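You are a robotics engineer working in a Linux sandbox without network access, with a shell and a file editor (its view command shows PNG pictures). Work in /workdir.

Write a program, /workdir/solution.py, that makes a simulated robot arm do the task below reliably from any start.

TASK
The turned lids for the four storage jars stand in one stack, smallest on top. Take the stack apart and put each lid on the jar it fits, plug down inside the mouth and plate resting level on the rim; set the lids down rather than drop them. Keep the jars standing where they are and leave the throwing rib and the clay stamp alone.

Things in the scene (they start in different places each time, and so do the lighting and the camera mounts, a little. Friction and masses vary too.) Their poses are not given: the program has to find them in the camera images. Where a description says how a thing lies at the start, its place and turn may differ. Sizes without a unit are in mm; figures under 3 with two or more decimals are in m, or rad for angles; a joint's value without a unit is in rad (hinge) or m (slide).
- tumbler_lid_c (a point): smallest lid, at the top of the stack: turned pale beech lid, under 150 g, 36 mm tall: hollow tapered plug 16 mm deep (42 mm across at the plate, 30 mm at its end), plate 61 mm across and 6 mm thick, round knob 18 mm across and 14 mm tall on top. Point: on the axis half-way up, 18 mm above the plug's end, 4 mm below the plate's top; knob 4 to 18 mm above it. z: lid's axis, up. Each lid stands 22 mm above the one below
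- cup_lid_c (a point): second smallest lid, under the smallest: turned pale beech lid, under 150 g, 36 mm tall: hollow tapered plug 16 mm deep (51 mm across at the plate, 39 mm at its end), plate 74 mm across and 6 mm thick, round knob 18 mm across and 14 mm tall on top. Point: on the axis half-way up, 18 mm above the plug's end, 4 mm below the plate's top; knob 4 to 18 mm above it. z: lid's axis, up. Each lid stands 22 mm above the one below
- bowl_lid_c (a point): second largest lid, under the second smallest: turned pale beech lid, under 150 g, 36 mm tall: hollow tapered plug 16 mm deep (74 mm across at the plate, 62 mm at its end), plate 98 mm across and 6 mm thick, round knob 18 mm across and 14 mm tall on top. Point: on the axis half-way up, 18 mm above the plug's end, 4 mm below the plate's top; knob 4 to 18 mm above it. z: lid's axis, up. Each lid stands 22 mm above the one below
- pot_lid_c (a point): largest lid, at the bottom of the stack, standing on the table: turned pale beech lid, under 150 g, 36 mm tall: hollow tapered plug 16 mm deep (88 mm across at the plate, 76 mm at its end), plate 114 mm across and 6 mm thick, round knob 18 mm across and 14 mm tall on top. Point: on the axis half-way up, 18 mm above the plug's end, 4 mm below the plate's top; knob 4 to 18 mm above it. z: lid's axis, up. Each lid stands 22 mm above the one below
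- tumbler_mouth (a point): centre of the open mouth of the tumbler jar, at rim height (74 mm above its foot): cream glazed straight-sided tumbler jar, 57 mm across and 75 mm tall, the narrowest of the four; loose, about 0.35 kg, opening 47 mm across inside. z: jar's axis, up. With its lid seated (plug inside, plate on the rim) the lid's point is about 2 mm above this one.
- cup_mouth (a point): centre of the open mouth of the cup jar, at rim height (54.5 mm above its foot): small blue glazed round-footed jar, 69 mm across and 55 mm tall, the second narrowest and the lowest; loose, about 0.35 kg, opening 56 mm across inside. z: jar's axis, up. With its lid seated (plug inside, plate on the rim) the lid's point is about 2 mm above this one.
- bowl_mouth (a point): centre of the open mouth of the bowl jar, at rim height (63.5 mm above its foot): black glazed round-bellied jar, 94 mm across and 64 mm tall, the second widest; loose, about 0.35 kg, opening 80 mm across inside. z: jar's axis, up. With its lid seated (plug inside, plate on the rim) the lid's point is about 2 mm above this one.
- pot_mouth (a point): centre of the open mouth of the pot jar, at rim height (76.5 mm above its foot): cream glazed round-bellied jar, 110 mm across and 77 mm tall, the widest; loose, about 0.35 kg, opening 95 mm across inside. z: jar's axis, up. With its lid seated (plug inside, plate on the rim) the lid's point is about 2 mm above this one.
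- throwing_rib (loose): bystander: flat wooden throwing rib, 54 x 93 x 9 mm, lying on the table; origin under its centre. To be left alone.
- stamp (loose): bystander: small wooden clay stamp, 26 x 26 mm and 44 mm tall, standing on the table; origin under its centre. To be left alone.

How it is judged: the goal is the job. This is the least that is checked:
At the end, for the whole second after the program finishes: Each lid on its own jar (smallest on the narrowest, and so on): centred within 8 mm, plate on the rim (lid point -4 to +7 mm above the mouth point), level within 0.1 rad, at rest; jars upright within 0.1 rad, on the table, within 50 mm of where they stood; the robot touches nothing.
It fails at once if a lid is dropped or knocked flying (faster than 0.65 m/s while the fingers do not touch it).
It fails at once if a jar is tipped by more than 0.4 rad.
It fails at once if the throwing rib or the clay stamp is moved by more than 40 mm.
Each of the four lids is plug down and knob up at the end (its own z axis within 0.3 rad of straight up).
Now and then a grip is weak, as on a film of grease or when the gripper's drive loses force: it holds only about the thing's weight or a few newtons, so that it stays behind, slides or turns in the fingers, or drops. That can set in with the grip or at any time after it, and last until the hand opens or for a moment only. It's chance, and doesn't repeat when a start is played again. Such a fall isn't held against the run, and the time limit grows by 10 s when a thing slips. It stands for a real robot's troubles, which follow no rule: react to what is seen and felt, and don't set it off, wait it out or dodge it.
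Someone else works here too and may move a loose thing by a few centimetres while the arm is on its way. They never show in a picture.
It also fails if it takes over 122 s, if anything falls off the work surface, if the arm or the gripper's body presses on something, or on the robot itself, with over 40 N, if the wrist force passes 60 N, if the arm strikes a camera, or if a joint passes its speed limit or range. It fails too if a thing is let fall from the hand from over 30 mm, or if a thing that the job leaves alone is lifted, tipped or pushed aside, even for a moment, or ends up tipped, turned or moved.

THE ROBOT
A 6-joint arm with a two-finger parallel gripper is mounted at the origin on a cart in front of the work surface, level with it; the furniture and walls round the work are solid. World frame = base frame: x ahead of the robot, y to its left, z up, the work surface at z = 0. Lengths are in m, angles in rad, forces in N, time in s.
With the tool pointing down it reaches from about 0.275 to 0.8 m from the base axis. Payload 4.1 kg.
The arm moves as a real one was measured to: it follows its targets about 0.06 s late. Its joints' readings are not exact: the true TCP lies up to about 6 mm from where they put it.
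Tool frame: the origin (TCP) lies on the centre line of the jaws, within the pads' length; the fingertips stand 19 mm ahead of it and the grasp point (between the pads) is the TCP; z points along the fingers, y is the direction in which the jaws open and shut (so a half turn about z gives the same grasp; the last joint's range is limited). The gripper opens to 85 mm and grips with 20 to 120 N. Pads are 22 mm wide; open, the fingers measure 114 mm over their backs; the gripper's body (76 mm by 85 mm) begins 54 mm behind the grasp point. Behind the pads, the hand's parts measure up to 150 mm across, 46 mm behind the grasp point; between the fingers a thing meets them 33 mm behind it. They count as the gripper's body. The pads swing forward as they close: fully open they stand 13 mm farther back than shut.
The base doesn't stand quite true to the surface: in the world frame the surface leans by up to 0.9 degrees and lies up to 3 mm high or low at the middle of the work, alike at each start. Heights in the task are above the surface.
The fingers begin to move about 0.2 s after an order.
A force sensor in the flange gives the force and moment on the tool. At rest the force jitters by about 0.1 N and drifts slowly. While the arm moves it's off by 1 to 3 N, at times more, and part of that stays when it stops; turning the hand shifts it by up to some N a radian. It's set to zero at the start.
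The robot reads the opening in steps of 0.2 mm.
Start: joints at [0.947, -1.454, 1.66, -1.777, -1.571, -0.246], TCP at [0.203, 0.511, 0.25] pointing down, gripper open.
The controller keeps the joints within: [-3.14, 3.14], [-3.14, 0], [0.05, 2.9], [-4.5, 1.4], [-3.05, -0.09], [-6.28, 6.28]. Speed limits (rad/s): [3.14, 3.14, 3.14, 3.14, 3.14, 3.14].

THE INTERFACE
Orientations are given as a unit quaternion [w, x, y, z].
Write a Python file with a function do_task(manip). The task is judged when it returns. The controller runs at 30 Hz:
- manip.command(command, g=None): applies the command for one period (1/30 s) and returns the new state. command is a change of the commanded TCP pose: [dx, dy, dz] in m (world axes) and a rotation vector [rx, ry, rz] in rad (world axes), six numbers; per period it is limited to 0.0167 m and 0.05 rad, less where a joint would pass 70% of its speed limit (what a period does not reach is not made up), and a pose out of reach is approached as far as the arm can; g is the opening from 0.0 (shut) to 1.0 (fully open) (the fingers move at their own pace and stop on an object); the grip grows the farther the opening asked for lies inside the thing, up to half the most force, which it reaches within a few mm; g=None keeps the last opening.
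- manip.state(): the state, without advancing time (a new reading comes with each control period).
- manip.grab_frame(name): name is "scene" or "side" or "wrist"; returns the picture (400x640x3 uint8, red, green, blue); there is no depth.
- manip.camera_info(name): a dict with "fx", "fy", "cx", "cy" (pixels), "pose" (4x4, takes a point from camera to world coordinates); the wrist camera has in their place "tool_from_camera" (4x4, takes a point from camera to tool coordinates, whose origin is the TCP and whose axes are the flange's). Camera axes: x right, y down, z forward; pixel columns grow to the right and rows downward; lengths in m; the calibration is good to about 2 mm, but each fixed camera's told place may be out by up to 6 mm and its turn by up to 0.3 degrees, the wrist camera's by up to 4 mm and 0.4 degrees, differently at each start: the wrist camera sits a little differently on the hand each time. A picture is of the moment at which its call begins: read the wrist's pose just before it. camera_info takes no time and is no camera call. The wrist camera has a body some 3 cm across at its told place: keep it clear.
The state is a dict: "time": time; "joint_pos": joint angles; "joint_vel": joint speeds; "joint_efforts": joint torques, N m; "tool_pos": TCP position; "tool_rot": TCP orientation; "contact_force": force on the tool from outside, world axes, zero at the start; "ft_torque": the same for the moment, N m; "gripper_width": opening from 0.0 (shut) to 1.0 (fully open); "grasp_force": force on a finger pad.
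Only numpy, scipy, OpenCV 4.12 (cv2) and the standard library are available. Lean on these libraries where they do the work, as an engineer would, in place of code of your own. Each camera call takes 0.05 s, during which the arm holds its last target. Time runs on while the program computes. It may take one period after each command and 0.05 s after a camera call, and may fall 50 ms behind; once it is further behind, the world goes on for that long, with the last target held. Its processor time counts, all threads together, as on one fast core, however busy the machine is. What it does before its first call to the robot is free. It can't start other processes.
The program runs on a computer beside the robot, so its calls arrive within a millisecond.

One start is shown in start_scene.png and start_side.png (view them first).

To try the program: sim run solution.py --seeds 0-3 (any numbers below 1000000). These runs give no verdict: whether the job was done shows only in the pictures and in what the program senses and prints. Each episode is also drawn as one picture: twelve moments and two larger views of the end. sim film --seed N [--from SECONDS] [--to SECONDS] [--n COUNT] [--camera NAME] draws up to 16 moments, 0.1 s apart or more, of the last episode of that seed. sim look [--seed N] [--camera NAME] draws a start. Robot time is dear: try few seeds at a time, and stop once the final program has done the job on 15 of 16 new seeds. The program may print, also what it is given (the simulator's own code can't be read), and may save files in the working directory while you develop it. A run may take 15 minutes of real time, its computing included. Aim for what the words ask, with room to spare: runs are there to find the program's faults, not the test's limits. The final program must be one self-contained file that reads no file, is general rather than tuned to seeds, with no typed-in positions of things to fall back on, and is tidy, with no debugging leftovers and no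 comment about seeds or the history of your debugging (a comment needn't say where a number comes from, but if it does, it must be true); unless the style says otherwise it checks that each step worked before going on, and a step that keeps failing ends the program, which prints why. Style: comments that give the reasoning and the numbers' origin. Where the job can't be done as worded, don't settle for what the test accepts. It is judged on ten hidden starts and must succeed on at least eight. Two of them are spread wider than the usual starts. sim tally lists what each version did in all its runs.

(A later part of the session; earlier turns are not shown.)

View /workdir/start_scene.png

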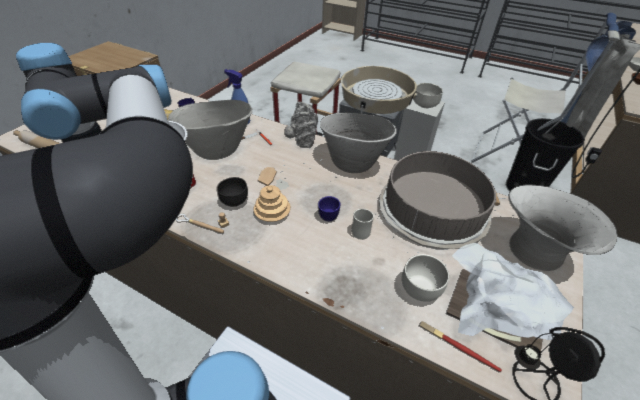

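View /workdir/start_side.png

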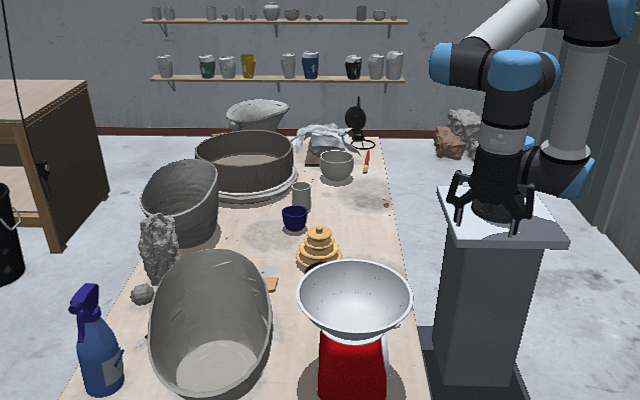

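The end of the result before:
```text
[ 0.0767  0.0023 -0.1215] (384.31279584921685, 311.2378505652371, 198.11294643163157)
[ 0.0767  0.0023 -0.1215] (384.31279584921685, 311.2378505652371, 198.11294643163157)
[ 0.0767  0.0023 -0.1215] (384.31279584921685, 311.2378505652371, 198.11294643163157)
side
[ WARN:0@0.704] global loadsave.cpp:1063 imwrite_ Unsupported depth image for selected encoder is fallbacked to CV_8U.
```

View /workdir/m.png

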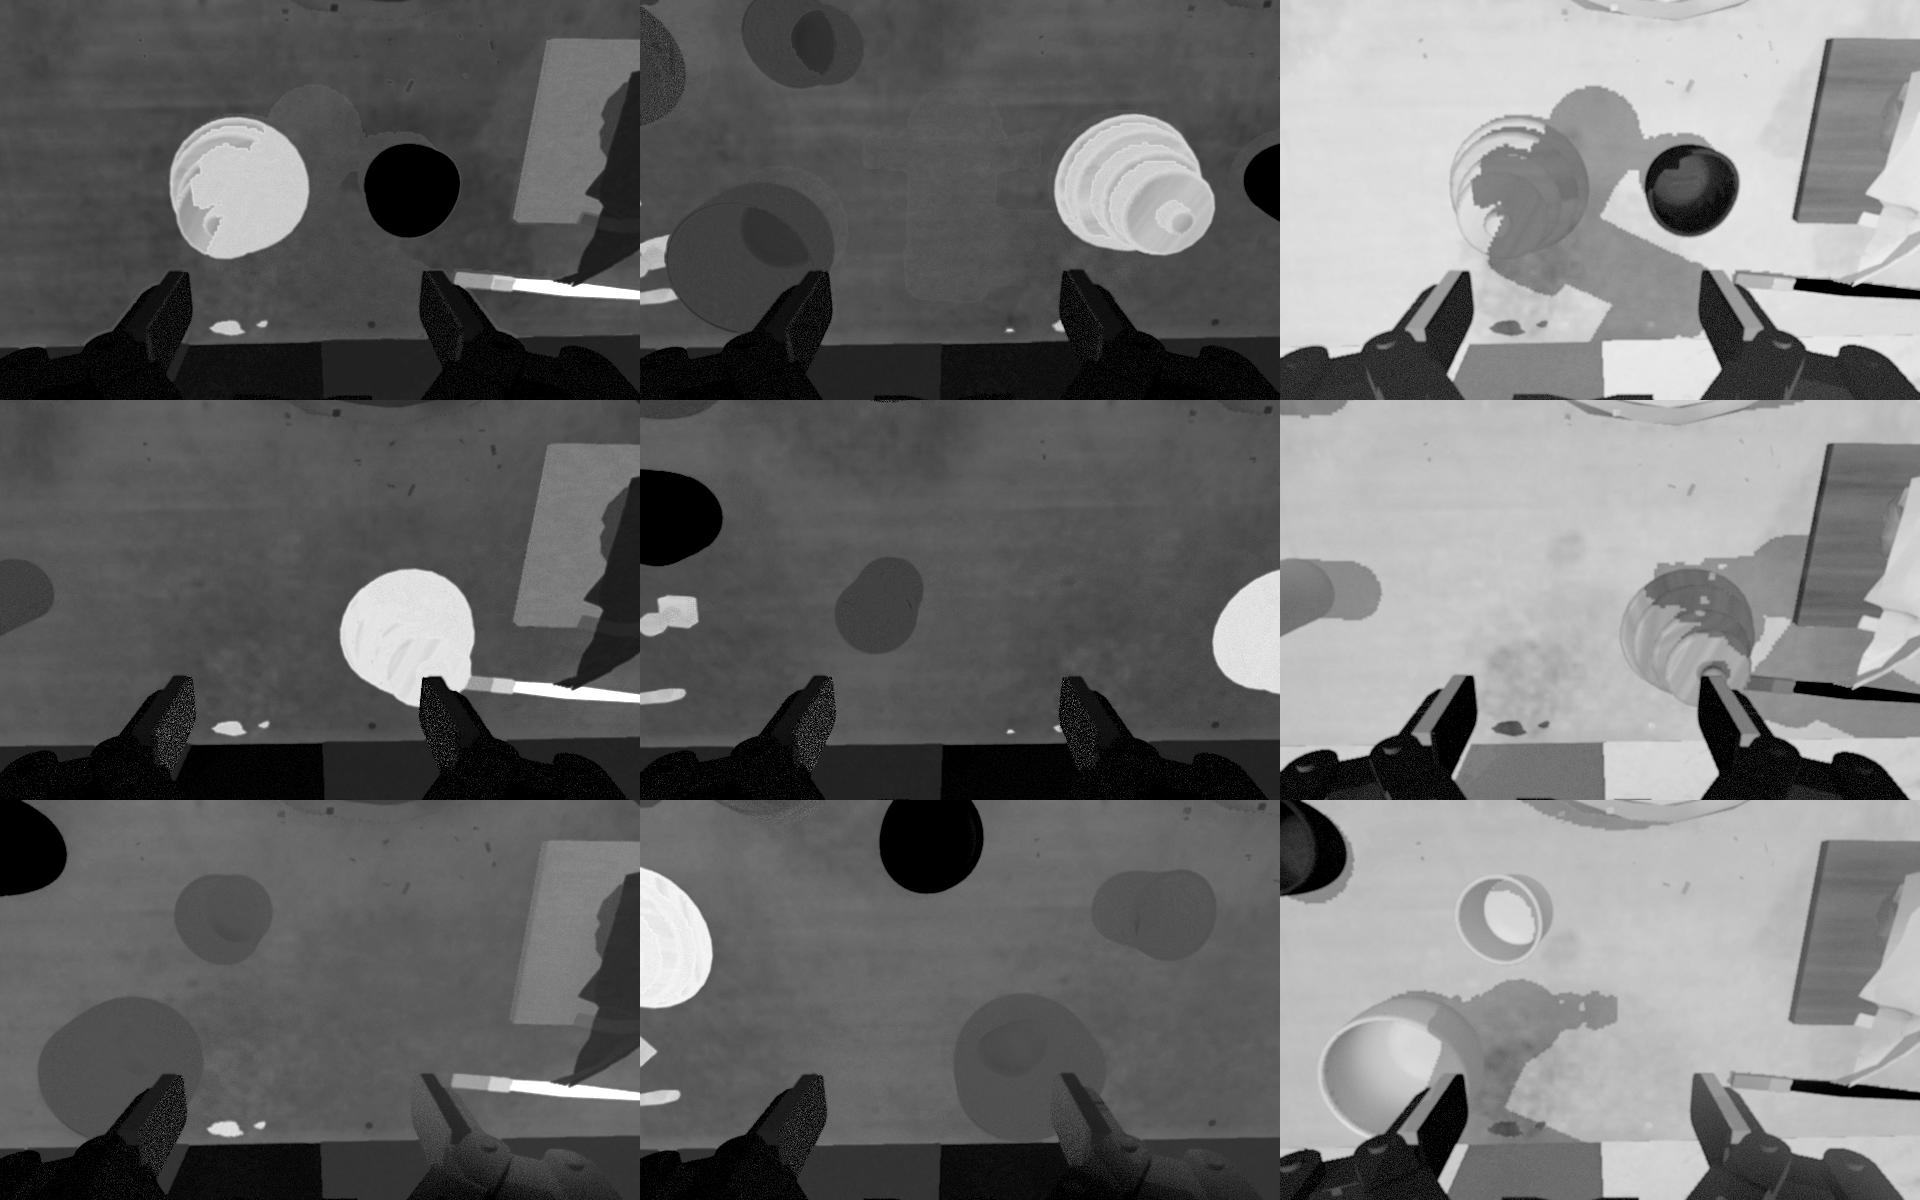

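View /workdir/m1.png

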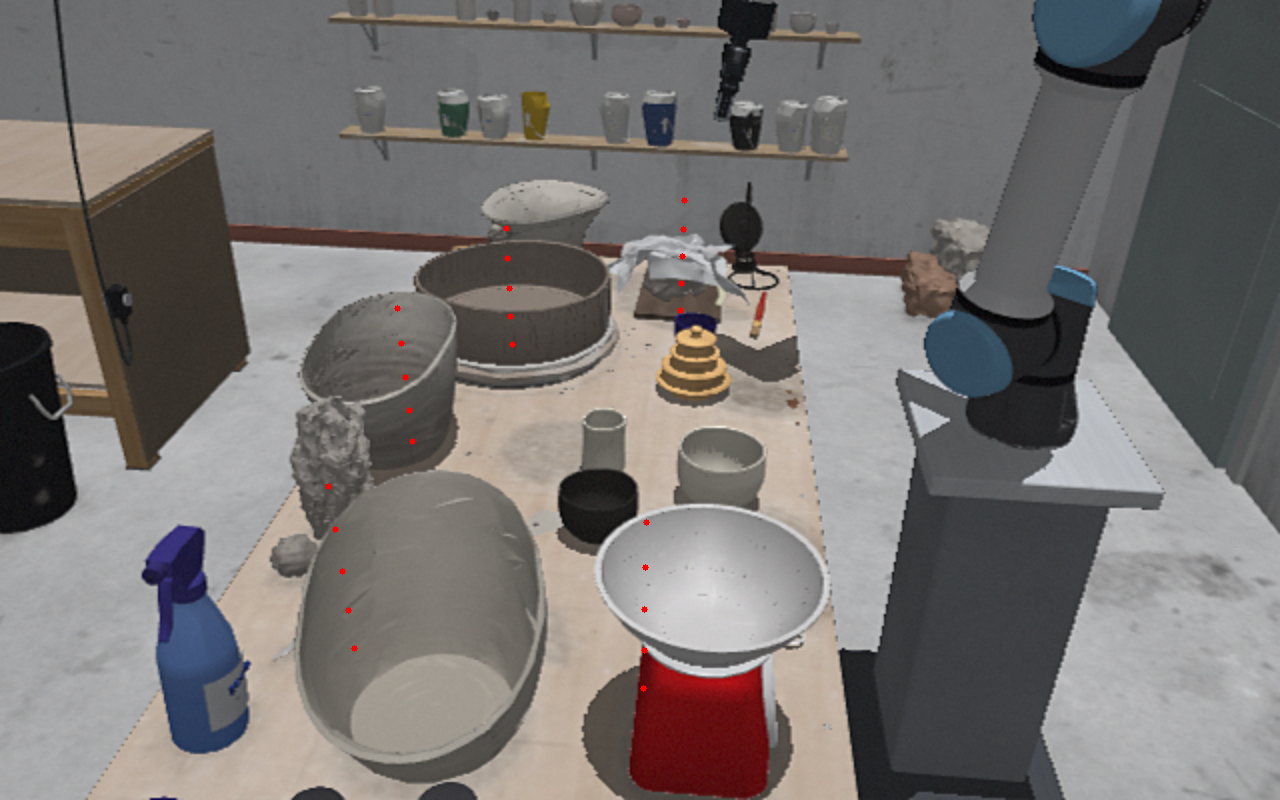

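```bash
cd /workdir; cat > vis.py <<'E'
from dataclasses import dataclass, field

import cv2
import numpy as np
from scipy.optimize import least_squares
from scipy.spatial.transform import Rotation

cv2.setNumThreads(1)

MM = 1e-3
UP = np.array([0.0, 0.0, 1.0])

# Lid dimensions, from the task. A lid's origin here is the centre of its plate's top face.
PLATE, PLUG, KNOB, KNOB_R = 6 * MM, 16 * MM, 14 * MM, 9 * MM
LID_DEPTH = PLATE + PLUG
STROKE = 85 * MM

# Where things are searched for (x range, y range): the table top within the arm's reach.
AREA = np.array([[0.31, 0.80], [-0.34, 0.56]])


@dataclass(eq=False)
class Thing:
    """A body of revolution, made of convex parts, each a list of (radius, height) rings."""
    name: str
    material: str
    parts: list
    radius: float
    height: float
    pos: np.ndarray = None
    axis: np.ndarray = field(default_factory=UP.copy)


def make_lid(name, plate, plug_top, plug_end):
    r = plate / 2 * MM
    parts = [[(r - MM, 0), (r, -MM), (r, MM - PLATE), (r - MM, -PLATE)],
             [(plug_top / 2 * MM, -PLATE), (plug_end / 2 * MM, -LID_DEPTH)],
             [(KNOB_R, 0), (KNOB_R, KNOB - MM)]]
    return Thing(name + " lid", "wood", parts, r, LID_DEPTH)


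def make_jar(name, material, across, height, rings):
    return Thing(name + " jar", material, [np.array(rings) * MM], across / 2 * MM, height * MM)


def make_things():
    lids = [make_lid("tumbler", 61, 42, 30), make_lid("cup", 74, 51, 39),
            make_lid("bowl", 98, 74, 62), make_lid("pot", 114, 88, 76)]
    jars = [make_jar("tumbler", "cream", 57, 74, [(26, 0)]),
            make_jar("cup", "blue", 69, 54.5, [(33, -2), (31.5, -16), (27, -32), (19, -46)]),
            make_jar("bowl", "black", 94, 63.5, [(44.5, -1), (46.5, -18), (45, -34), (38, -50), (28, -62)]),
            make_jar("pot", "cream", 110, 76.5, [(50.5, 0)])]
    return lids, jars


def ramp(x, lo, hi):
    return np.clip((x - lo) / (hi - lo), 0, 1)


def sample(image, uv):
    uv = np.asarray(uv, np.float32)
    return cv2.remap(image, uv[..., 0], uv[..., 1], cv2.INTER_LINEAR, borderMode=cv2.BORDER_CONSTANT)


def tilt_of(axis):
    """Rotation vector that takes straight up to the given axis."""
    side = np.array([-axis[1], axis[0], 0.0])
    return side / np.sinc(np.arccos(np.clip(axis[2], -0.9999, 1)) / np.pi)


def placed(points, pos, axis):
    return Rotation.from_rotvec(tilt_of(axis)).apply(points) + pos


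def ring_points(rings, n=64):
    a = np.arange(n) * 2 * np.pi / n
    return np.vstack([np.c_[r * np.cos(a), r * np.sin(a), np.full(n, z)] for r, z in rings])


class View:
    """One wrist picture with the pose it was taken from."""

    def __init__(self, image, info, tool, mount, opening, table_hue=None):
        self.focal = np.array([info["fx"], info["fy"]])
        self.centre = np.array([info["cx"], info["cy"]])
        self.tool = tool
        self.set_mount(mount)
        self.rgb = cv2.split(image.astype(np.float32) + 4)
        hue = cv2.log(self.rgb[0] / self.rgb[2])
        self.table_hue = float(np.median(hue[:250:4, ::4])) if table_hue is None else table_hue
        self.hue = hue - self.table_hue
        self.clear = np.zeros(image.shape[:2], np.float32)
        self.clear[3:-3, 3:-3] = 1
        self._hide_hand(opening)
        self._maps = {}

    def set_mount(self, mount):
        self.pose = self.tool @ mount
        self.eye = self.pose[:3, 3]

    def project(self, points):
        p = (points - self.eye) @ self.pose[:3, :3]
        return p[..., :2] / np.maximum(p[..., 2:], 0.01) * self.focal + self.centre

    def paint(self, image, points, value, grow=0):
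        hull = cv2.convexHull(np.round(self.project(points)).astype(np.int32))
        cv2.fillConvexPoly(image, hull, value)
        if grow:
            cv2.polylines(image, [hull], True, value, 2 * grow)

    def _hide_hand(self, opening):
        y = opening / 2
        tip = 19 * MM - swing_back(opening)
        pad = [(x, y + dy, z) for x in (-0.011, 0.011) for dy, z in ((0, tip), (0.008, tip), (0, tip - 0.04), (0.014, tip - 0.04))]
        link = [(x, yy, z) for x in (-0.018, 0.018)
                for yy, z in ((y, tip - 0.04), (y + 0.02, tip - 0.035), (0.01, -0.06), (0.075, -0.055), (y + 0.035, -0.042))]
        for part in (pad, link):
            for side in (1, -1):
                points = np.array(part) * [1, side, 1] @ self.tool[:3, :3].T + self.tool[:3, 3]
                self.paint(self.clear, points, 0, grow=11)

    def hide(self, thing, grow=4):
        for part in thing.parts:
            self.paint(self.clear, placed(ring_points(part, 24), thing.pos, thing.axis), 0, grow)

    def maps(self, material):
        if material not in self._maps:
            r, g, b = self.rgb
            if material == "wood":
                maps = r - np.float32(np.exp(self.table_hue)) * b, ramp(self.hue, 0.13, 0.25) * ramp(r, 35, 55)
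            elif material == "blue":
                maps = -r, ramp(-self.hue, 0.35, 0.55)
            elif material == "black":
                lit = np.percentile(g[:250:4, ::4], 85)
                maps = -np.minimum(g, 0.55 * lit), ramp(-g / lit, -0.44, -0.32) * ramp(self.hue, -0.55, -0.4)
            else:
                maps = cv2.log(g) - self.hue, ramp(-self.hue, -0.08, -0.01) * ramp(self.hue, -0.3, -0.2)
            self._maps[material] = [m.astype(np.float32) for m in maps]
        return self._maps[material]


def swing_back(opening):
    return 13 * MM * (opening / STROKE) ** 2.4


def outline(view, things):
    """Points on the joint silhouette of the things: per thing, (body points, pixels, outward normals)."""
    pieces = []
    for k, thing in enumerate(things):
        for part in thing.parts:
            body = ring_points(part)
            uv = view.project(placed(body, thing.pos, thing.axis))
            hull = cv2.convexHull(uv.astype(np.float32), returnPoints=False).ravel()
            step = np.roll(uv[hull], -1, 0) - uv[hull]
            step /= np.linalg.norm(step, axis=1, keepdims=True) + 1e-9
            tangent = step + np.roll(step, 1, 0)
            normal = tangent[:, ::-1] * [1, -1] / (np.linalg.norm(tangent, axis=1, keepdims=True) + 1e-9)
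            pieces.append((k, body[hull], uv[hull], normal))
    covered = np.zeros(view.clear.shape, np.uint8)
    for _, _, uv, _ in pieces:
        cv2.fillConvexPoly(covered, np.round(uv * 8).astype(np.int32), 1, shift=3)
    result = []
    for k in range(len(things)):
        body, uv, normal = (np.vstack([p[i] for p in pieces if p[0] == k]) for i in (1, 2, 3))
        keep = (sample(covered, (uv + 2.5 * normal)[None])[0] == 0) & (sample(view.clear, uv[None])[0] > 0.99)
        result.append((body[keep], uv[keep], normal[keep]))
    return result


def edge_offsets(view, thing, uv, normal, reach):
    """Search along each normal for the thing's edge: (offset in pixels, whether one was found)."""
    step = 0.5
    gap = 6
    if thing.material == "cream":
        gap = max(4, round(3.2 * MM * view.focal[0] / np.linalg.norm(thing.pos - view.eye) / step))
    n = int(reach / step) + 1
    t = np.arange(-n - gap, n + gap + 1) * step
    line = uv[:, None] + normal[:, None] * t[:, None]
    level, member = (sample(m, line) for m in view.maps(thing.material))
    clear = sample(view.clear, line) > 0.99
    inner, mid, outer = slice(0, -2 * gap), slice(gap, -gap), slice(2 * gap, None)
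    if thing.material == "cream":
        rise, fall = level[:, mid] - level[:, inner], level[:, mid] - level[:, outer]
        score = (np.minimum(rise, fall) + 0.15 * np.maximum(rise, fall)) * member[:, mid] / 0.05
    else:
        slope = level[:, gap - 2:-gap - 2] - level[:, gap + 2:2 - gap]
        score = slope * member[:, inner] * (1 - member[:, outer]) / 5
    score = score * (clear[:, inner] & clear[:, outer])
    best = 1 + np.argmax(score[:, 1:-1], axis=1)
    a, b, c = (score[np.arange(len(uv)), best + i] for i in (-1, 0, 1))
    peak = np.clip(0.5 * (a - c) / np.minimum(a - 2 * b + c, -1e-6), -0.5, 0.5)
    return (best + peak - n) * step, (b > 1) & (b >= a) & (b >= c)


def fit(views, things, reaches=(12, 6, 3), height_sd=5 * MM, tilt_sd=0.0, free=None):
    """Move things rigidly to match their edges; returns the share of outline that matches and its count."""
    free = things if free is None else free
    origin = free[0].pos.copy()
    start = [(t.pos - origin, t.axis.copy()) for t in free]
    x = np.zeros(5 if tilt_sd else 3)
    prior = 1 / np.array([0.1, 0.1, height_sd, tilt_sd, tilt_sd][:len(x)])

    def turn(x):
        return Rotation.from_rotvec([x[3], x[4], 0]).as_matrix() if tilt_sd else np.eye(3)

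    for reach in reaches:
        matches, total = [], 0
        for view in views:
            for thing, (body, uv, normal) in zip(things, outline(view, things)):
                if thing in free and len(uv):
                    offset, found = edge_offsets(view, thing, uv, normal, reach)
                    rest = (placed(body, thing.pos, thing.axis) - origin - x[:3]) @ turn(x)
                    matches.append((view, rest[found], (uv + normal * offset[:, None])[found], normal[found]))
                    total += len(uv)
        if sum(len(m[1]) for m in matches) < 8:
            return 0.0, 0

        def residuals(x):
            rot = turn(x)
            return np.concatenate([((v.project(p @ rot.T + origin + x[:3]) - uv) * n).sum(1)
                                   for v, p, uv, n in matches] + [x * prior])

        solution = least_squares(residuals, x, loss="cauchy", f_scale=reach / 4, x_scale=[MM, MM, MM, 0.02, 0.02][:len(x)], max_nfev=8)
        x = solution.x
        for thing, (offset, axis) in zip(free, start):
            thing.pos, thing.axis = origin + x[:3] + turn(x) @ offset, turn(x) @ axis
    good = int((np.abs(solution.fun[:-len(x)]) < 1.6).sum())
    return good / total, good


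def candidates(views, thing, z, area, count):
    """Likeliest places of a thing whose widest ring is at height z, from top-down maps of the views."""
    cell = 2 * MM
    pad = thing.radius + 0.012
    xs, ys = (np.arange(lo - pad, hi + pad, cell) for lo, hi in area)
    grid = np.stack(np.broadcast_arrays(xs[:, None], ys[None], z), -1)
    m = round(pad / cell)
    angles = np.arange(24) * np.pi / 12
    votes, seen = 0, 0
    for view in views:
        uv = view.project(grid)
        level, member = (sample(i, uv) for i in view.maps(thing.material))
        clear = (sample(view.clear, uv) > 0.99).astype(np.float32)
        for a in angles:
            def at(image, r):
                i, j = round(r * np.cos(a) / cell), round(r * np.sin(a) / cell)
                return image[m + i:len(xs) - m + i, m + j:len(ys) - m + j]
            if thing.material == "cream":
                r = thing.parts[0][0][0]
                inner, outer = r - 4 * MM, r + 4 * MM
                vote = ramp(at(level, r) - np.maximum(at(level, inner), at(level, outer) - 0.05), 0, 0.1) * at(member, r)
            else:
                inner, outer = thing.radius - 6 * MM, thing.radius + 8 * MM
                vote = at(member, inner) * (1 - 0.7 * at(member, outer))
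            visible = at(clear, inner) * at(clear, outer)
            votes, seen = votes + vote * visible, seen + visible
    score = cv2.GaussianBlur(votes / np.maximum(seen, 0.75 * len(angles)), (0, 0), 0.8)
    places = []
    for _ in range(count):
        j, i = cv2.minMaxLoc(score)[3]
        places.append(np.array([xs[m + i], ys[m + j], z]))
        cv2.circle(score, (j, i), 7, 0, -1)
    return places
E
cat > t1.py <<'E'
from vis import *
import pickle,glob,time
np.set_printoptions(precision=1,suppress=True)
def tool(s):
    T=np.eye(4);T[:3,:3]=Rotation.from_quat(s['tool_rot'],scalar_first=True).as_matrix();T[:3,3]=s['tool_pos'];return T
rows=[]
for f in sorted(glob.glob('d/s_*')):
    o=[x for x in pickle.load(open(f,'rb')) if x[0]=='wrist']
    V=[];h=None
    for c,s,i,im in o:
        V.append(View(im,i,tool(s),i['tool_from_camera'],s['gripper_width']*STROKE,h));h=V[0].table_hue
    lids,jars=make_things()
    for j in jars:
        t=time.time();C=candidates(V[:3],j,j.height,AREA,2);t1=time.time();R=[]
        for c in C:
            j.pos=c; R.append((fit(V[:3],[j],(8,4,3),height_sd=.01),j.pos))
        print(j.name,[(c*1e3,np.round(r[0],2).tolist(),r[1]*1e3) for c,r in zip(C,R)],round(t1-t,3),round(time.time()-t1,3))
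        j.pos=max(R,key=lambda r:r[0][1])[1];p=j.pos
        for v in V:
            j.pos=p;r=fit([v],[j],(6,3),height_sd=.01)
            if r[1]>15: print('     ',np.round(r,2),(j.pos-p)*1e3)
        j.pos=p
    c=candidates(V[:3],lids[3],.03,AREA,1)[0]
    for k,l in enumerate(lids): l.pos=np.r_[c[:2],LID_DEPTH*(4-k)]
    t=time.time();print('stack',c*1e3,fit(V[:3],lids),lids[0].pos*1e3,time.time()-t)
    P=[l.pos for l in lids]
    for v in V:
        r=fit([v],lids,(6,3)); print('     ',np.round(r,2),(lids[0].pos-P[0])*1e3)
        for l,p in zip(lids,P): l.pos=p
    row=[]
    for v,x in zip(V,o):
        im=x[3][...,::-1].copy(); im[v.clear==0,1]+=40
        for g in [lids]+[[j] for j in jars]:
            for b,uv,n in outline(v,g):
                for u in uv: im[int(u[1]+.5),int(u[0]+.5)]=(0,0,255)
        row.append(im)
    rows.append(np.vstack([row[i] for i in (0,1,3,4)]))
cv2.imwrite('m.png',np.hstack(rows))
E
OMP_NUM_THREADS=1 python3 t1.py
```

View /workdir/m.png

```text
tumbler jar [(array([577.5, 193.5,  74. ]), [0.52, 67.0], array([574.8, 191.3,  80.4])), (array([681.5, -28.5,  74. ]), [0.11, 7.0], array([682.2, -30.4,  73.6]))] 0.066 0.034
      [ 0.6 39. ] [-1.6  1.3 16.6]
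      [ 0.8 48. ] [-1.6 -2.4  4.5]
      [ 0.6 28. ] [ 2.6 -6.9 13.7]
cup jar [(array([ 475.5, -176.5,   54.5]), [0.53, 99.0], array([ 475.7, -178. ,   43. ])), (array([ 477.5, -162.5,   54.5]), [0.53, 99.0], array([ 475.7, -177.9,   42.9]))] 0.054 0.038
      [ 0.9 50. ] [ 2.9 21.6 31. ]
      [ 1. 66.] [ 0.9 10.7 32.6]
      [ 0.9 55. ] [-2.7  0.1 22.2]
      [ 0.9 62. ] [ 4.3  5.4 24.2]
      [ 1. 26.] [ 5.7 14.3 16.4]
bowl jar [(array([563. , 329. ,  63.5]), [0.8, 90.0], array([564.5, 333.9,  66.1])), (array([561. , 315. ,  63.5]), [0.76, 86.0], array([564.3, 333.9,  66.1]))] 0.06 0.031
      [ 0.9 64. ] [ 1.9  0.4 -2.6]
      [ 1. 45.] [-1.2  2.5 -4.1]
      [ 1. 24.] [ 1.  -2.7  4.8]
pot jar [(array([423. , 247. ,  76.5]), [0.6, 77.0], array([422.9, 246.7,  76.3])), (array([ 651. , -125. ,   76.5]), [0.23, 25.0], array([ 655.7, -125. ,   64.2]))] 0.062 0.029
      [ 0.8 53. ] [ 2.8 -1.6  7.7]
      [ 0.8 49. ] [-0.7 -2.6  5. ]
      [ 0.7 22. ] [  7.  -11.1  14.7]
stack [471. -45.  30.] (0.6951672862453532, 187) [469.9 -44.3  87.2] 0.04360008239746094
      [ 1. 96.] [ 1.9 -4.  -6.3]
      [ 1. 64.] [-0.8 -0.3 -6.2]
      [  1. 102.] [-3.2  2.2 -5.1]
      [ 1. 89.] [-1.4  0.8 -2.5]
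      [ 1. 92.] [ 0.9 -1.8 -3.8]
tumbler jar [(array([463.5, 147.5,  74. ]), [0.76, 125.0], array([462.8, 149. ,  68.8])), (array([ 675.5, -252.5,   74. ]), [0.33, 19.0], array([ 673.7, -251.3,   68.1]))] 0.047 0.027
      [ 1. 64.] [ 2.2  1.  14.1]
      [ 1. 64.] [ 0.6 -4.  14.3]
      [ 0.9 33. ] [-1.6 -2.2  2.6]
      [ 1. 63.] [3.  0.2 9.2]
cup jar [(array([527.5, 303.5,  54.5]), [0.65, 89.0], array([528. , 303.6,  57.9])), (array([525.5, 289.5,  54.5]), [0.63, 85.0], array([528.4, 305.7,  40.5]))] 0.041 0.032
      [ 0.9 59. ] [ 0.3 -0.8  5.2]
      [ 0.6 42. ] [ -2.7 -21.8  26.8]
      [ 0.8 33. ] [ 1.7 -3.1 -5.6]
bowl jar [(array([645. , 139. ,  63.5]), [0.86, 110.0], array([648.5, 139.5,  62.7])), (array([659. , 141. ,  63.5]), [0.85, 109.0], array([648.5, 139.5,  62.7]))] 0.044 0.032
      [ 1. 47.] [ 2.8 -0.9 -4. ]
      [ 1. 48.] [ 0.5  1.  -3.3]
      [ 1. 33.] [-2.  -0.   0.3]
pot jar [(array([645. , 291. ,  76.5]), [0.59, 43.0], array([643.3, 287.2,  80.6])), (array([ 685. , -229. ,   76.5]), [0.34, 17.0], array([ 691.6, -233.5,   61.8]))] 0.058 0.029
      [ 0.9 34. ] [-0.7 -1.2 10.8]
      [ 0.7 22. ] [-1.8 -4.8  5.9]
stack [ 431. -183.   30.] (0.6946902654867256, 157) [ 428.8 -185.5   84.6] 0.04222393035888672
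      [ 1. 54.] [ 0.9 -8.5 -7.6]
      [ 0.9 90. ] [-0.6 -3.  -8.3]
      [ 0.9 76. ] [-2.2  0.8 -6.1]
      [ 0.9 67. ] [-2.1 -0.  -3.6]
      [ 1. 34.] [-2.1 -6.5 -6.5]
tumbler jar [(array([531.5, -44.5,  74. ]), [0.54, 103.0], array([530.9, -43.9,  76.7])), (array([671.5, 207.5,  74. ]), [0.0, 0.0], array([671.4, 207. ,  76.9]))] 0.061 0.024
      [ 1. 64.] [1.2 5.  8.6]
      [ 0.6 41. ] [-3.5  3.1 23.9]
      [ 0.8 50. ] [-4.  -3.8  7.6]
      [ 0.9 59. ] [-0.5 -1.7  4.2]
      [ 0.8 51. ] [2.2 3.  2.5]
cup jar [(array([577.5, 107.5,  54.5]), [0.47, 95.0], array([576.1, 111. ,  51.9])), (array([569.5,  95.5,  54.5]), [0.33, 67.0], array([574.7, 108. ,  44. ]))] 0.05 0.045
      [ 0.9 61. ] [-0.4  4.  28.9]
      [ 1. 64.] [-2.2 -6.2 21.9]
      [ 0.9 61. ] [ -8.6 -28.4  38.6]
      [ 1. 32.] [ 0.4 -7.  -0.2]
      [ 0.6 29. ] [ 3.  -0.7 10.5]
bowl jar [(array([631. , 211. ,  63.5]), [0.85, 107.0], array([634.1, 213.7,  64.5])), (array([645. , 213. ,  63.5]), [0.86, 108.0], array([634.2, 213.7,  64.6]))] 0.054 0.037
      [ 1. 53.] [ 2.6  0.2 -0.7]
      [ 1. 56.] [-0.8 -0.3  0.5]
pot jar [(array([413. ,  41. ,  76.5]), [0.55, 97.0], array([412.8,  38.7,  80.4])), (array([683. , -53. ,  76.5]), [0.16, 12.0], array([677.3, -50.7,  90.6]))] 0.064 0.036
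      [ 0.8 40. ] [5.4 3.8 4.3]
      [ 0.9 55. ] [ 2.8 -0.1  6.4]
      [ 0.8 51. ] [-1.2 -0.2 -0.6]
      [ 0.8 21. ] [ 0.4  2.3 -3.6]
      [ 0.5 23. ] [6.6 2.3 2.2]
stack [507. 339.  30.] (0.8024691358024691, 130) [508.4 343.4  84.2] 0.03984379768371582
      [  1. 101.] [ 1.   1.  -3.8]
      [ 1. 61.] [-2.2  5.3 -5.3]
      [0. 0.] [0. 0. 0.]
      [0. 0.] [0. 0. 0.]
      [ 1. 32.] [-1.1  4.4 -1.1]
```

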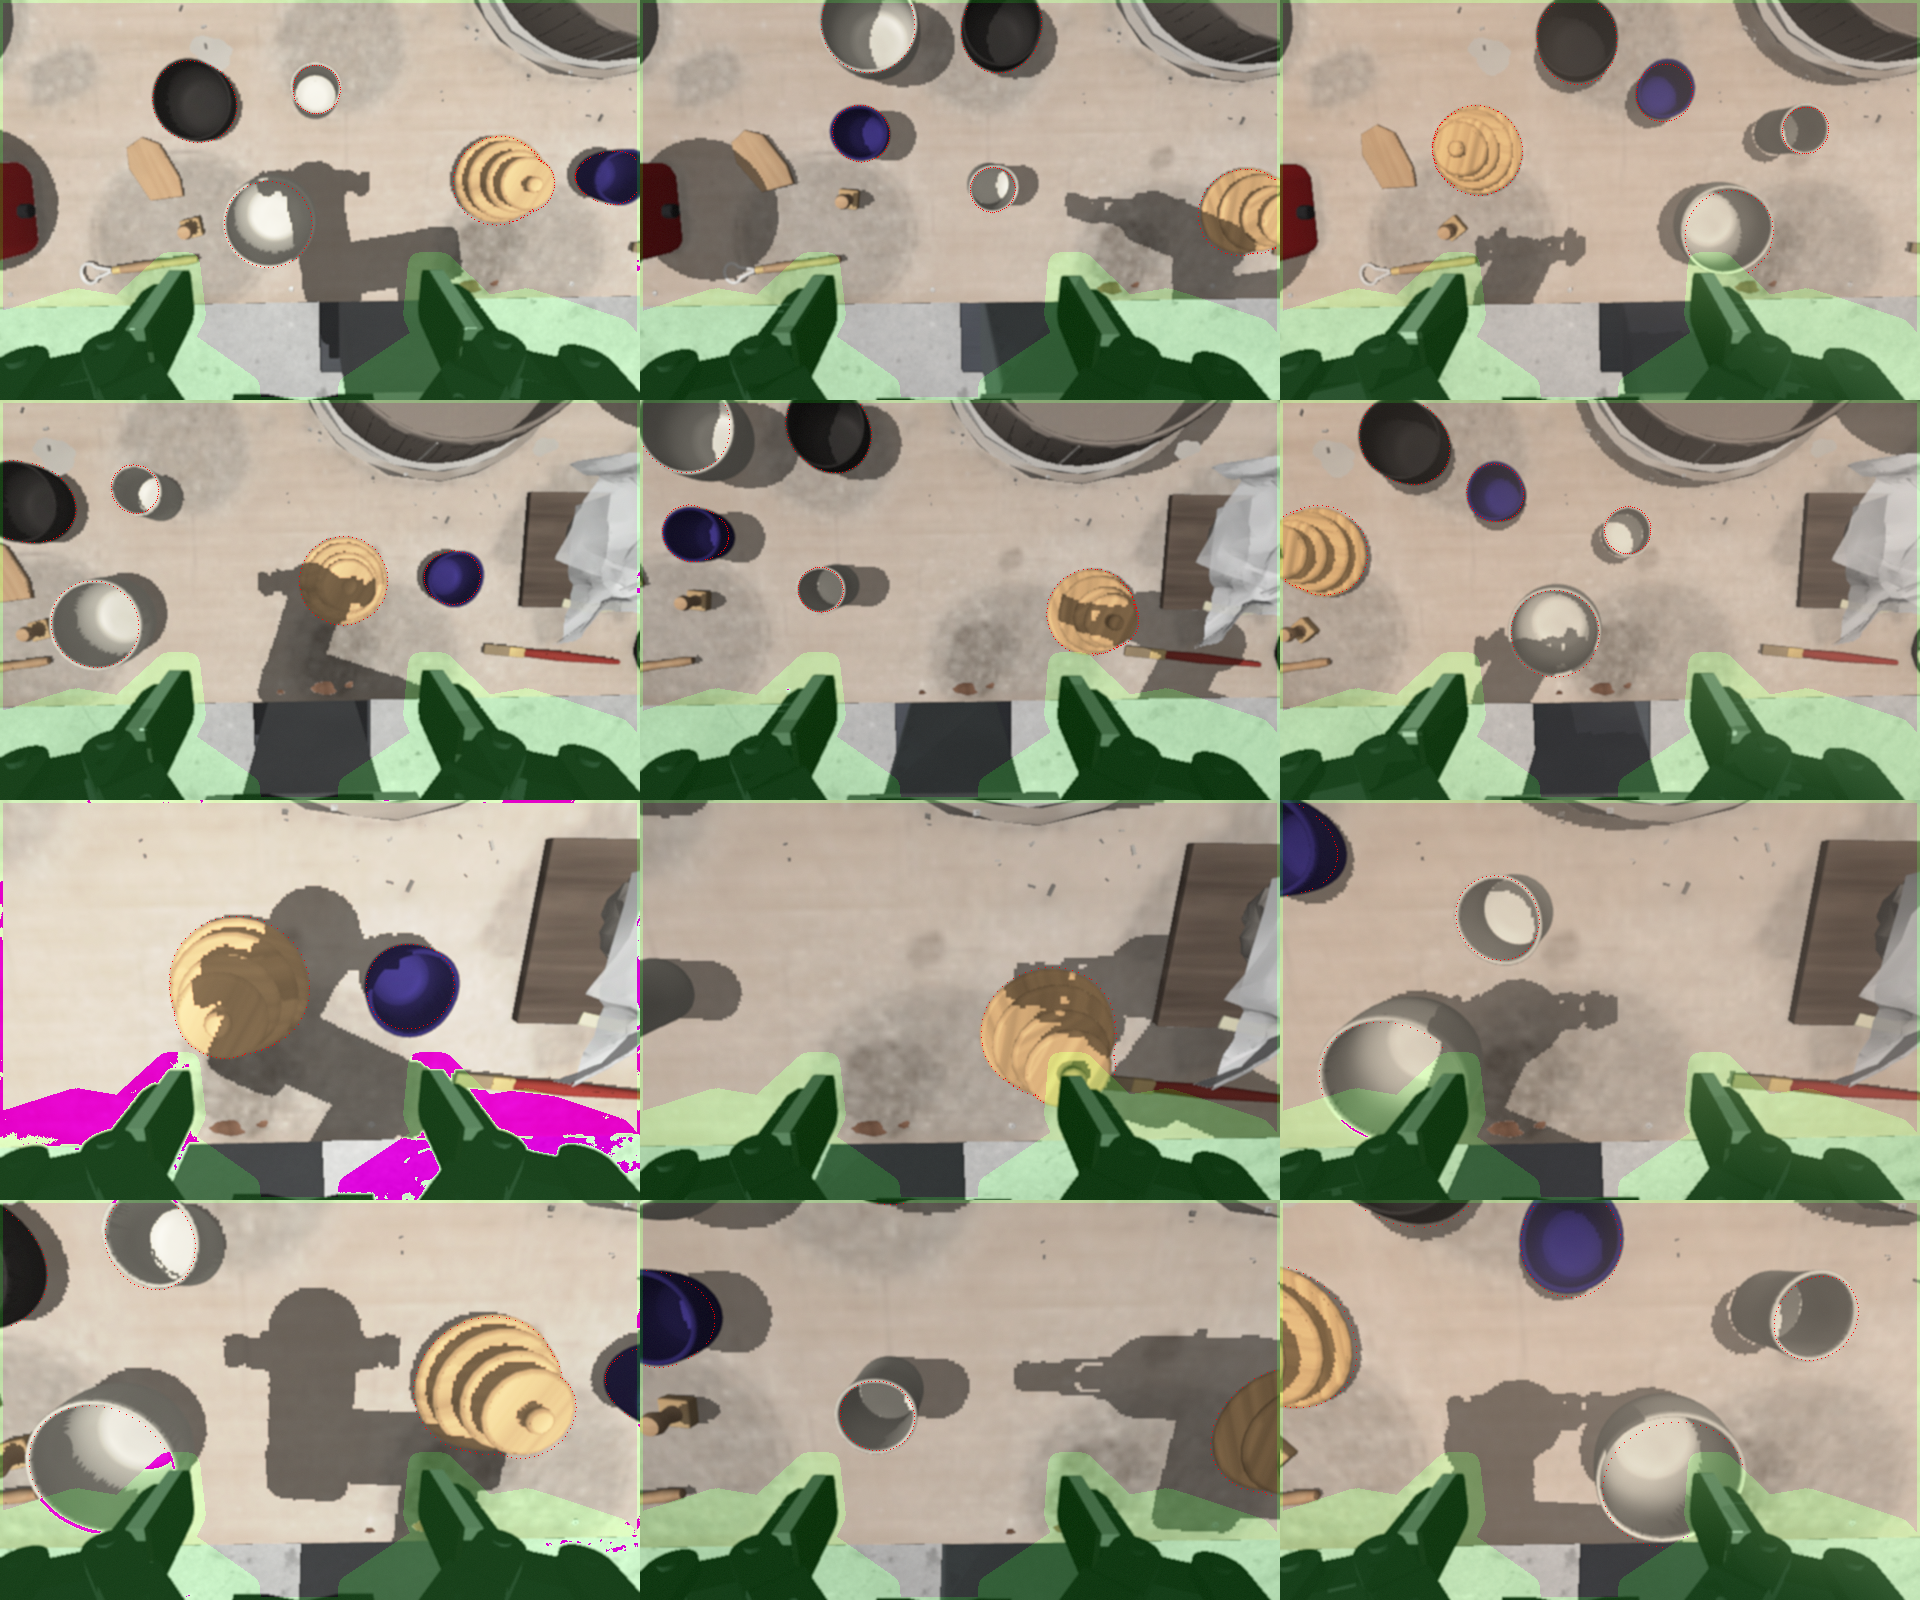

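```bash
cd /workdir; cat > t2.py <<'E'
from vis import *
import pickle,glob
np.set_printoptions(precision=4,suppress=True)
def tool(s):
    T=np.eye(4);T[:3,:3]=Rotation.from_quat(s['tool_rot'],scalar_first=True).as_matrix();T[:3,3]=s['tool_pos'];return T
for f in sorted(glob.glob('d/s_*')):
    o=[x for x in pickle.load(open(f,'rb')) if x[0]=='wrist']
    V=[View(im,i,tool(s),i['tool_from_camera'],.085) for c,s,i,im in o]
    xs=np.arange(.3,.75,.001);ys=np.arange(-.35,.6,.001)
    G=np.stack(np.broadcast_arrays(xs[:,None],ys[None],0.),-1)
    O=[];C=[]
    for v in V:
        uv=v.project(G);g=sample(np.log(v.rgb[1]),uv)
        ok=sample((v.clear*(np.abs(v.hue)<.06)*(v.rgb[1]>130)).astype(np.float32),uv)>.99
        O.append(cv2.GaussianBlur(g,(0,0),1)-cv2.GaussianBlur(g,(0,0),5));C.append(cv2.erode(ok.astype(np.uint8),np.ones((55,55))))
    M=[]
    for a in range(5):
      for b in range(a):
        for i in range(30,len(xs)-30,10):
          for j in range(30,len(ys)-30,10):
            if C[a][i,j] and C[b][i,j]:
                r=cv2.matchTemplate(O[b][i-24:i+25,j-24:j+25],O[a][i-14:i+15,j-14:j+15],cv2.TM_CCOEFF_NORMED)
                _,m,_,(u,w)=cv2.minMaxLoc(r)
                if m>.8 and 0<u<20 and 0<w<20:
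                    du=.5*(r[w,u-1]-r[w,u+1])/(r[w,u-1]+r[w,u+1]-2*m);dw=.5*(r[w-1,u]-r[w+1,u])/(r[w-1,u]+r[w+1,u]-2*m)
                    M.append((a,b,*V[a].project(G[i,j]),*V[b].project(G[i,j]+[(w+dw-10)*MM,(u+du-10)*MM,0])))
    M=np.array(M);mount=o[0][2]['tool_from_camera'];TT=np.array([v.tool for v in V])
    def back(x,k,uv):
        n=(uv-V[0].centre)/V[0].focal/(1+x[1]);n=n*(1-x[0]*(n**2).sum(1,keepdims=True))
        m=mount.copy();m[:3,:3]=Rotation.from_rotvec(x[2:5]).as_matrix()@m[:3,:3];m[:3,3]+=x[5:8]
        T=TT[k.astype(int)]@m;d=np.einsum('nij,nj->ni',T[:,:3,:3],np.c_[n,np.ones(len(n))]);e=T[:,:3,3]
        N=np.array([x[8],x[9],1]);return e+d*((x[10]-(e-[.5,.1,0])@N)/(d@N))[:,None]
    for sk,sf in((1e-6,1e-6),(1e-6,.05),(.2,1e-6),(.2,.05)):
        sd=np.array([sk,sf,.005,.005,.005,.002,.002,.002,.01,.01,.005])
        r=least_squares(lambda x:np.r_[((back(x,M[:,0],M[:,2:4])-back(x,M[:,1],M[:,4:6]))[:,:2]/MM/.5).ravel(),x/sd],np.zeros(11),loss='soft_l1',x_scale=sd)
        print(len(M),round(r.cost,1),r.x,np.median(np.abs(r.fun))*.5)
E
python3 t2.py
```

```text
1580 289.3 [ 0.     -0.     -0.0015  0.0043  0.0131 -0.0065 -0.0001  0.0014 -0.0131
 -0.0024  0.0003] 0.14281374959845827
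1580 289.0 [ 0.     -0.0029 -0.0015  0.0044  0.0131 -0.0095 -0.0001  0.0017 -0.0128
 -0.0025  0.0009] 0.14172026518532999
1580 275.4 [ 0.0017 -0.     -0.0014  0.0042  0.0132 -0.0062 -0.0001  0.0014 -0.0129
 -0.0021  0.0001] 0.14398865188569587
1580 274.8 [ 0.0017 -0.004  -0.0013  0.0043  0.0132 -0.0104 -0.0001  0.0017 -0.0124
 -0.0022  0.0011] 0.14112502048690967
2613 402.1 [ 0.     -0.      0.0048  0.0008  0.0103 -0.0025 -0.      0.0007 -0.0122
 -0.0036 -0.001 ] 0.1354305201400896
2613 401.9 [ 0.     -0.0019  0.0048  0.0009  0.0103 -0.0045 -0.      0.0009 -0.012
 -0.0036 -0.0005] 0.13414751219115173
2613 398.4 [ 0.0008 -0.      0.0048  0.0008  0.0103 -0.0023 -0.      0.0007 -0.0121
 -0.0034 -0.001 ] 0.13681033832466105
2613 398.3 [ 0.0008 -0.0015  0.0048  0.0008  0.0103 -0.0039 -0.      0.0008 -0.0119
 -0.0034 -0.0007] 0.1362064236677396
1630 313.3 [ 0.      0.     -0.0004  0.0038  0.0149 -0.0022 -0.0001  0.0013 -0.0133
 -0.0019 -0.0004] 0.14855339616431928
1630 313.3 [ 0.      0.0005 -0.0004  0.0038  0.0149 -0.0017 -0.0001  0.0012 -0.0134
 -0.0019 -0.0005] 0.14807407440797782
1630 298.8 [ 0.0016 -0.     -0.0005  0.0038  0.0148 -0.0017 -0.0001  0.0012 -0.0137
 -0.002  -0.0005] 0.14715602498094338
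1630 298.8 [ 0.0016 -0.0007 -0.0005  0.0038  0.0148 -0.0024 -0.0001  0.0013 -0.0136
 -0.002  -0.0003] 0.1469757973650565
```

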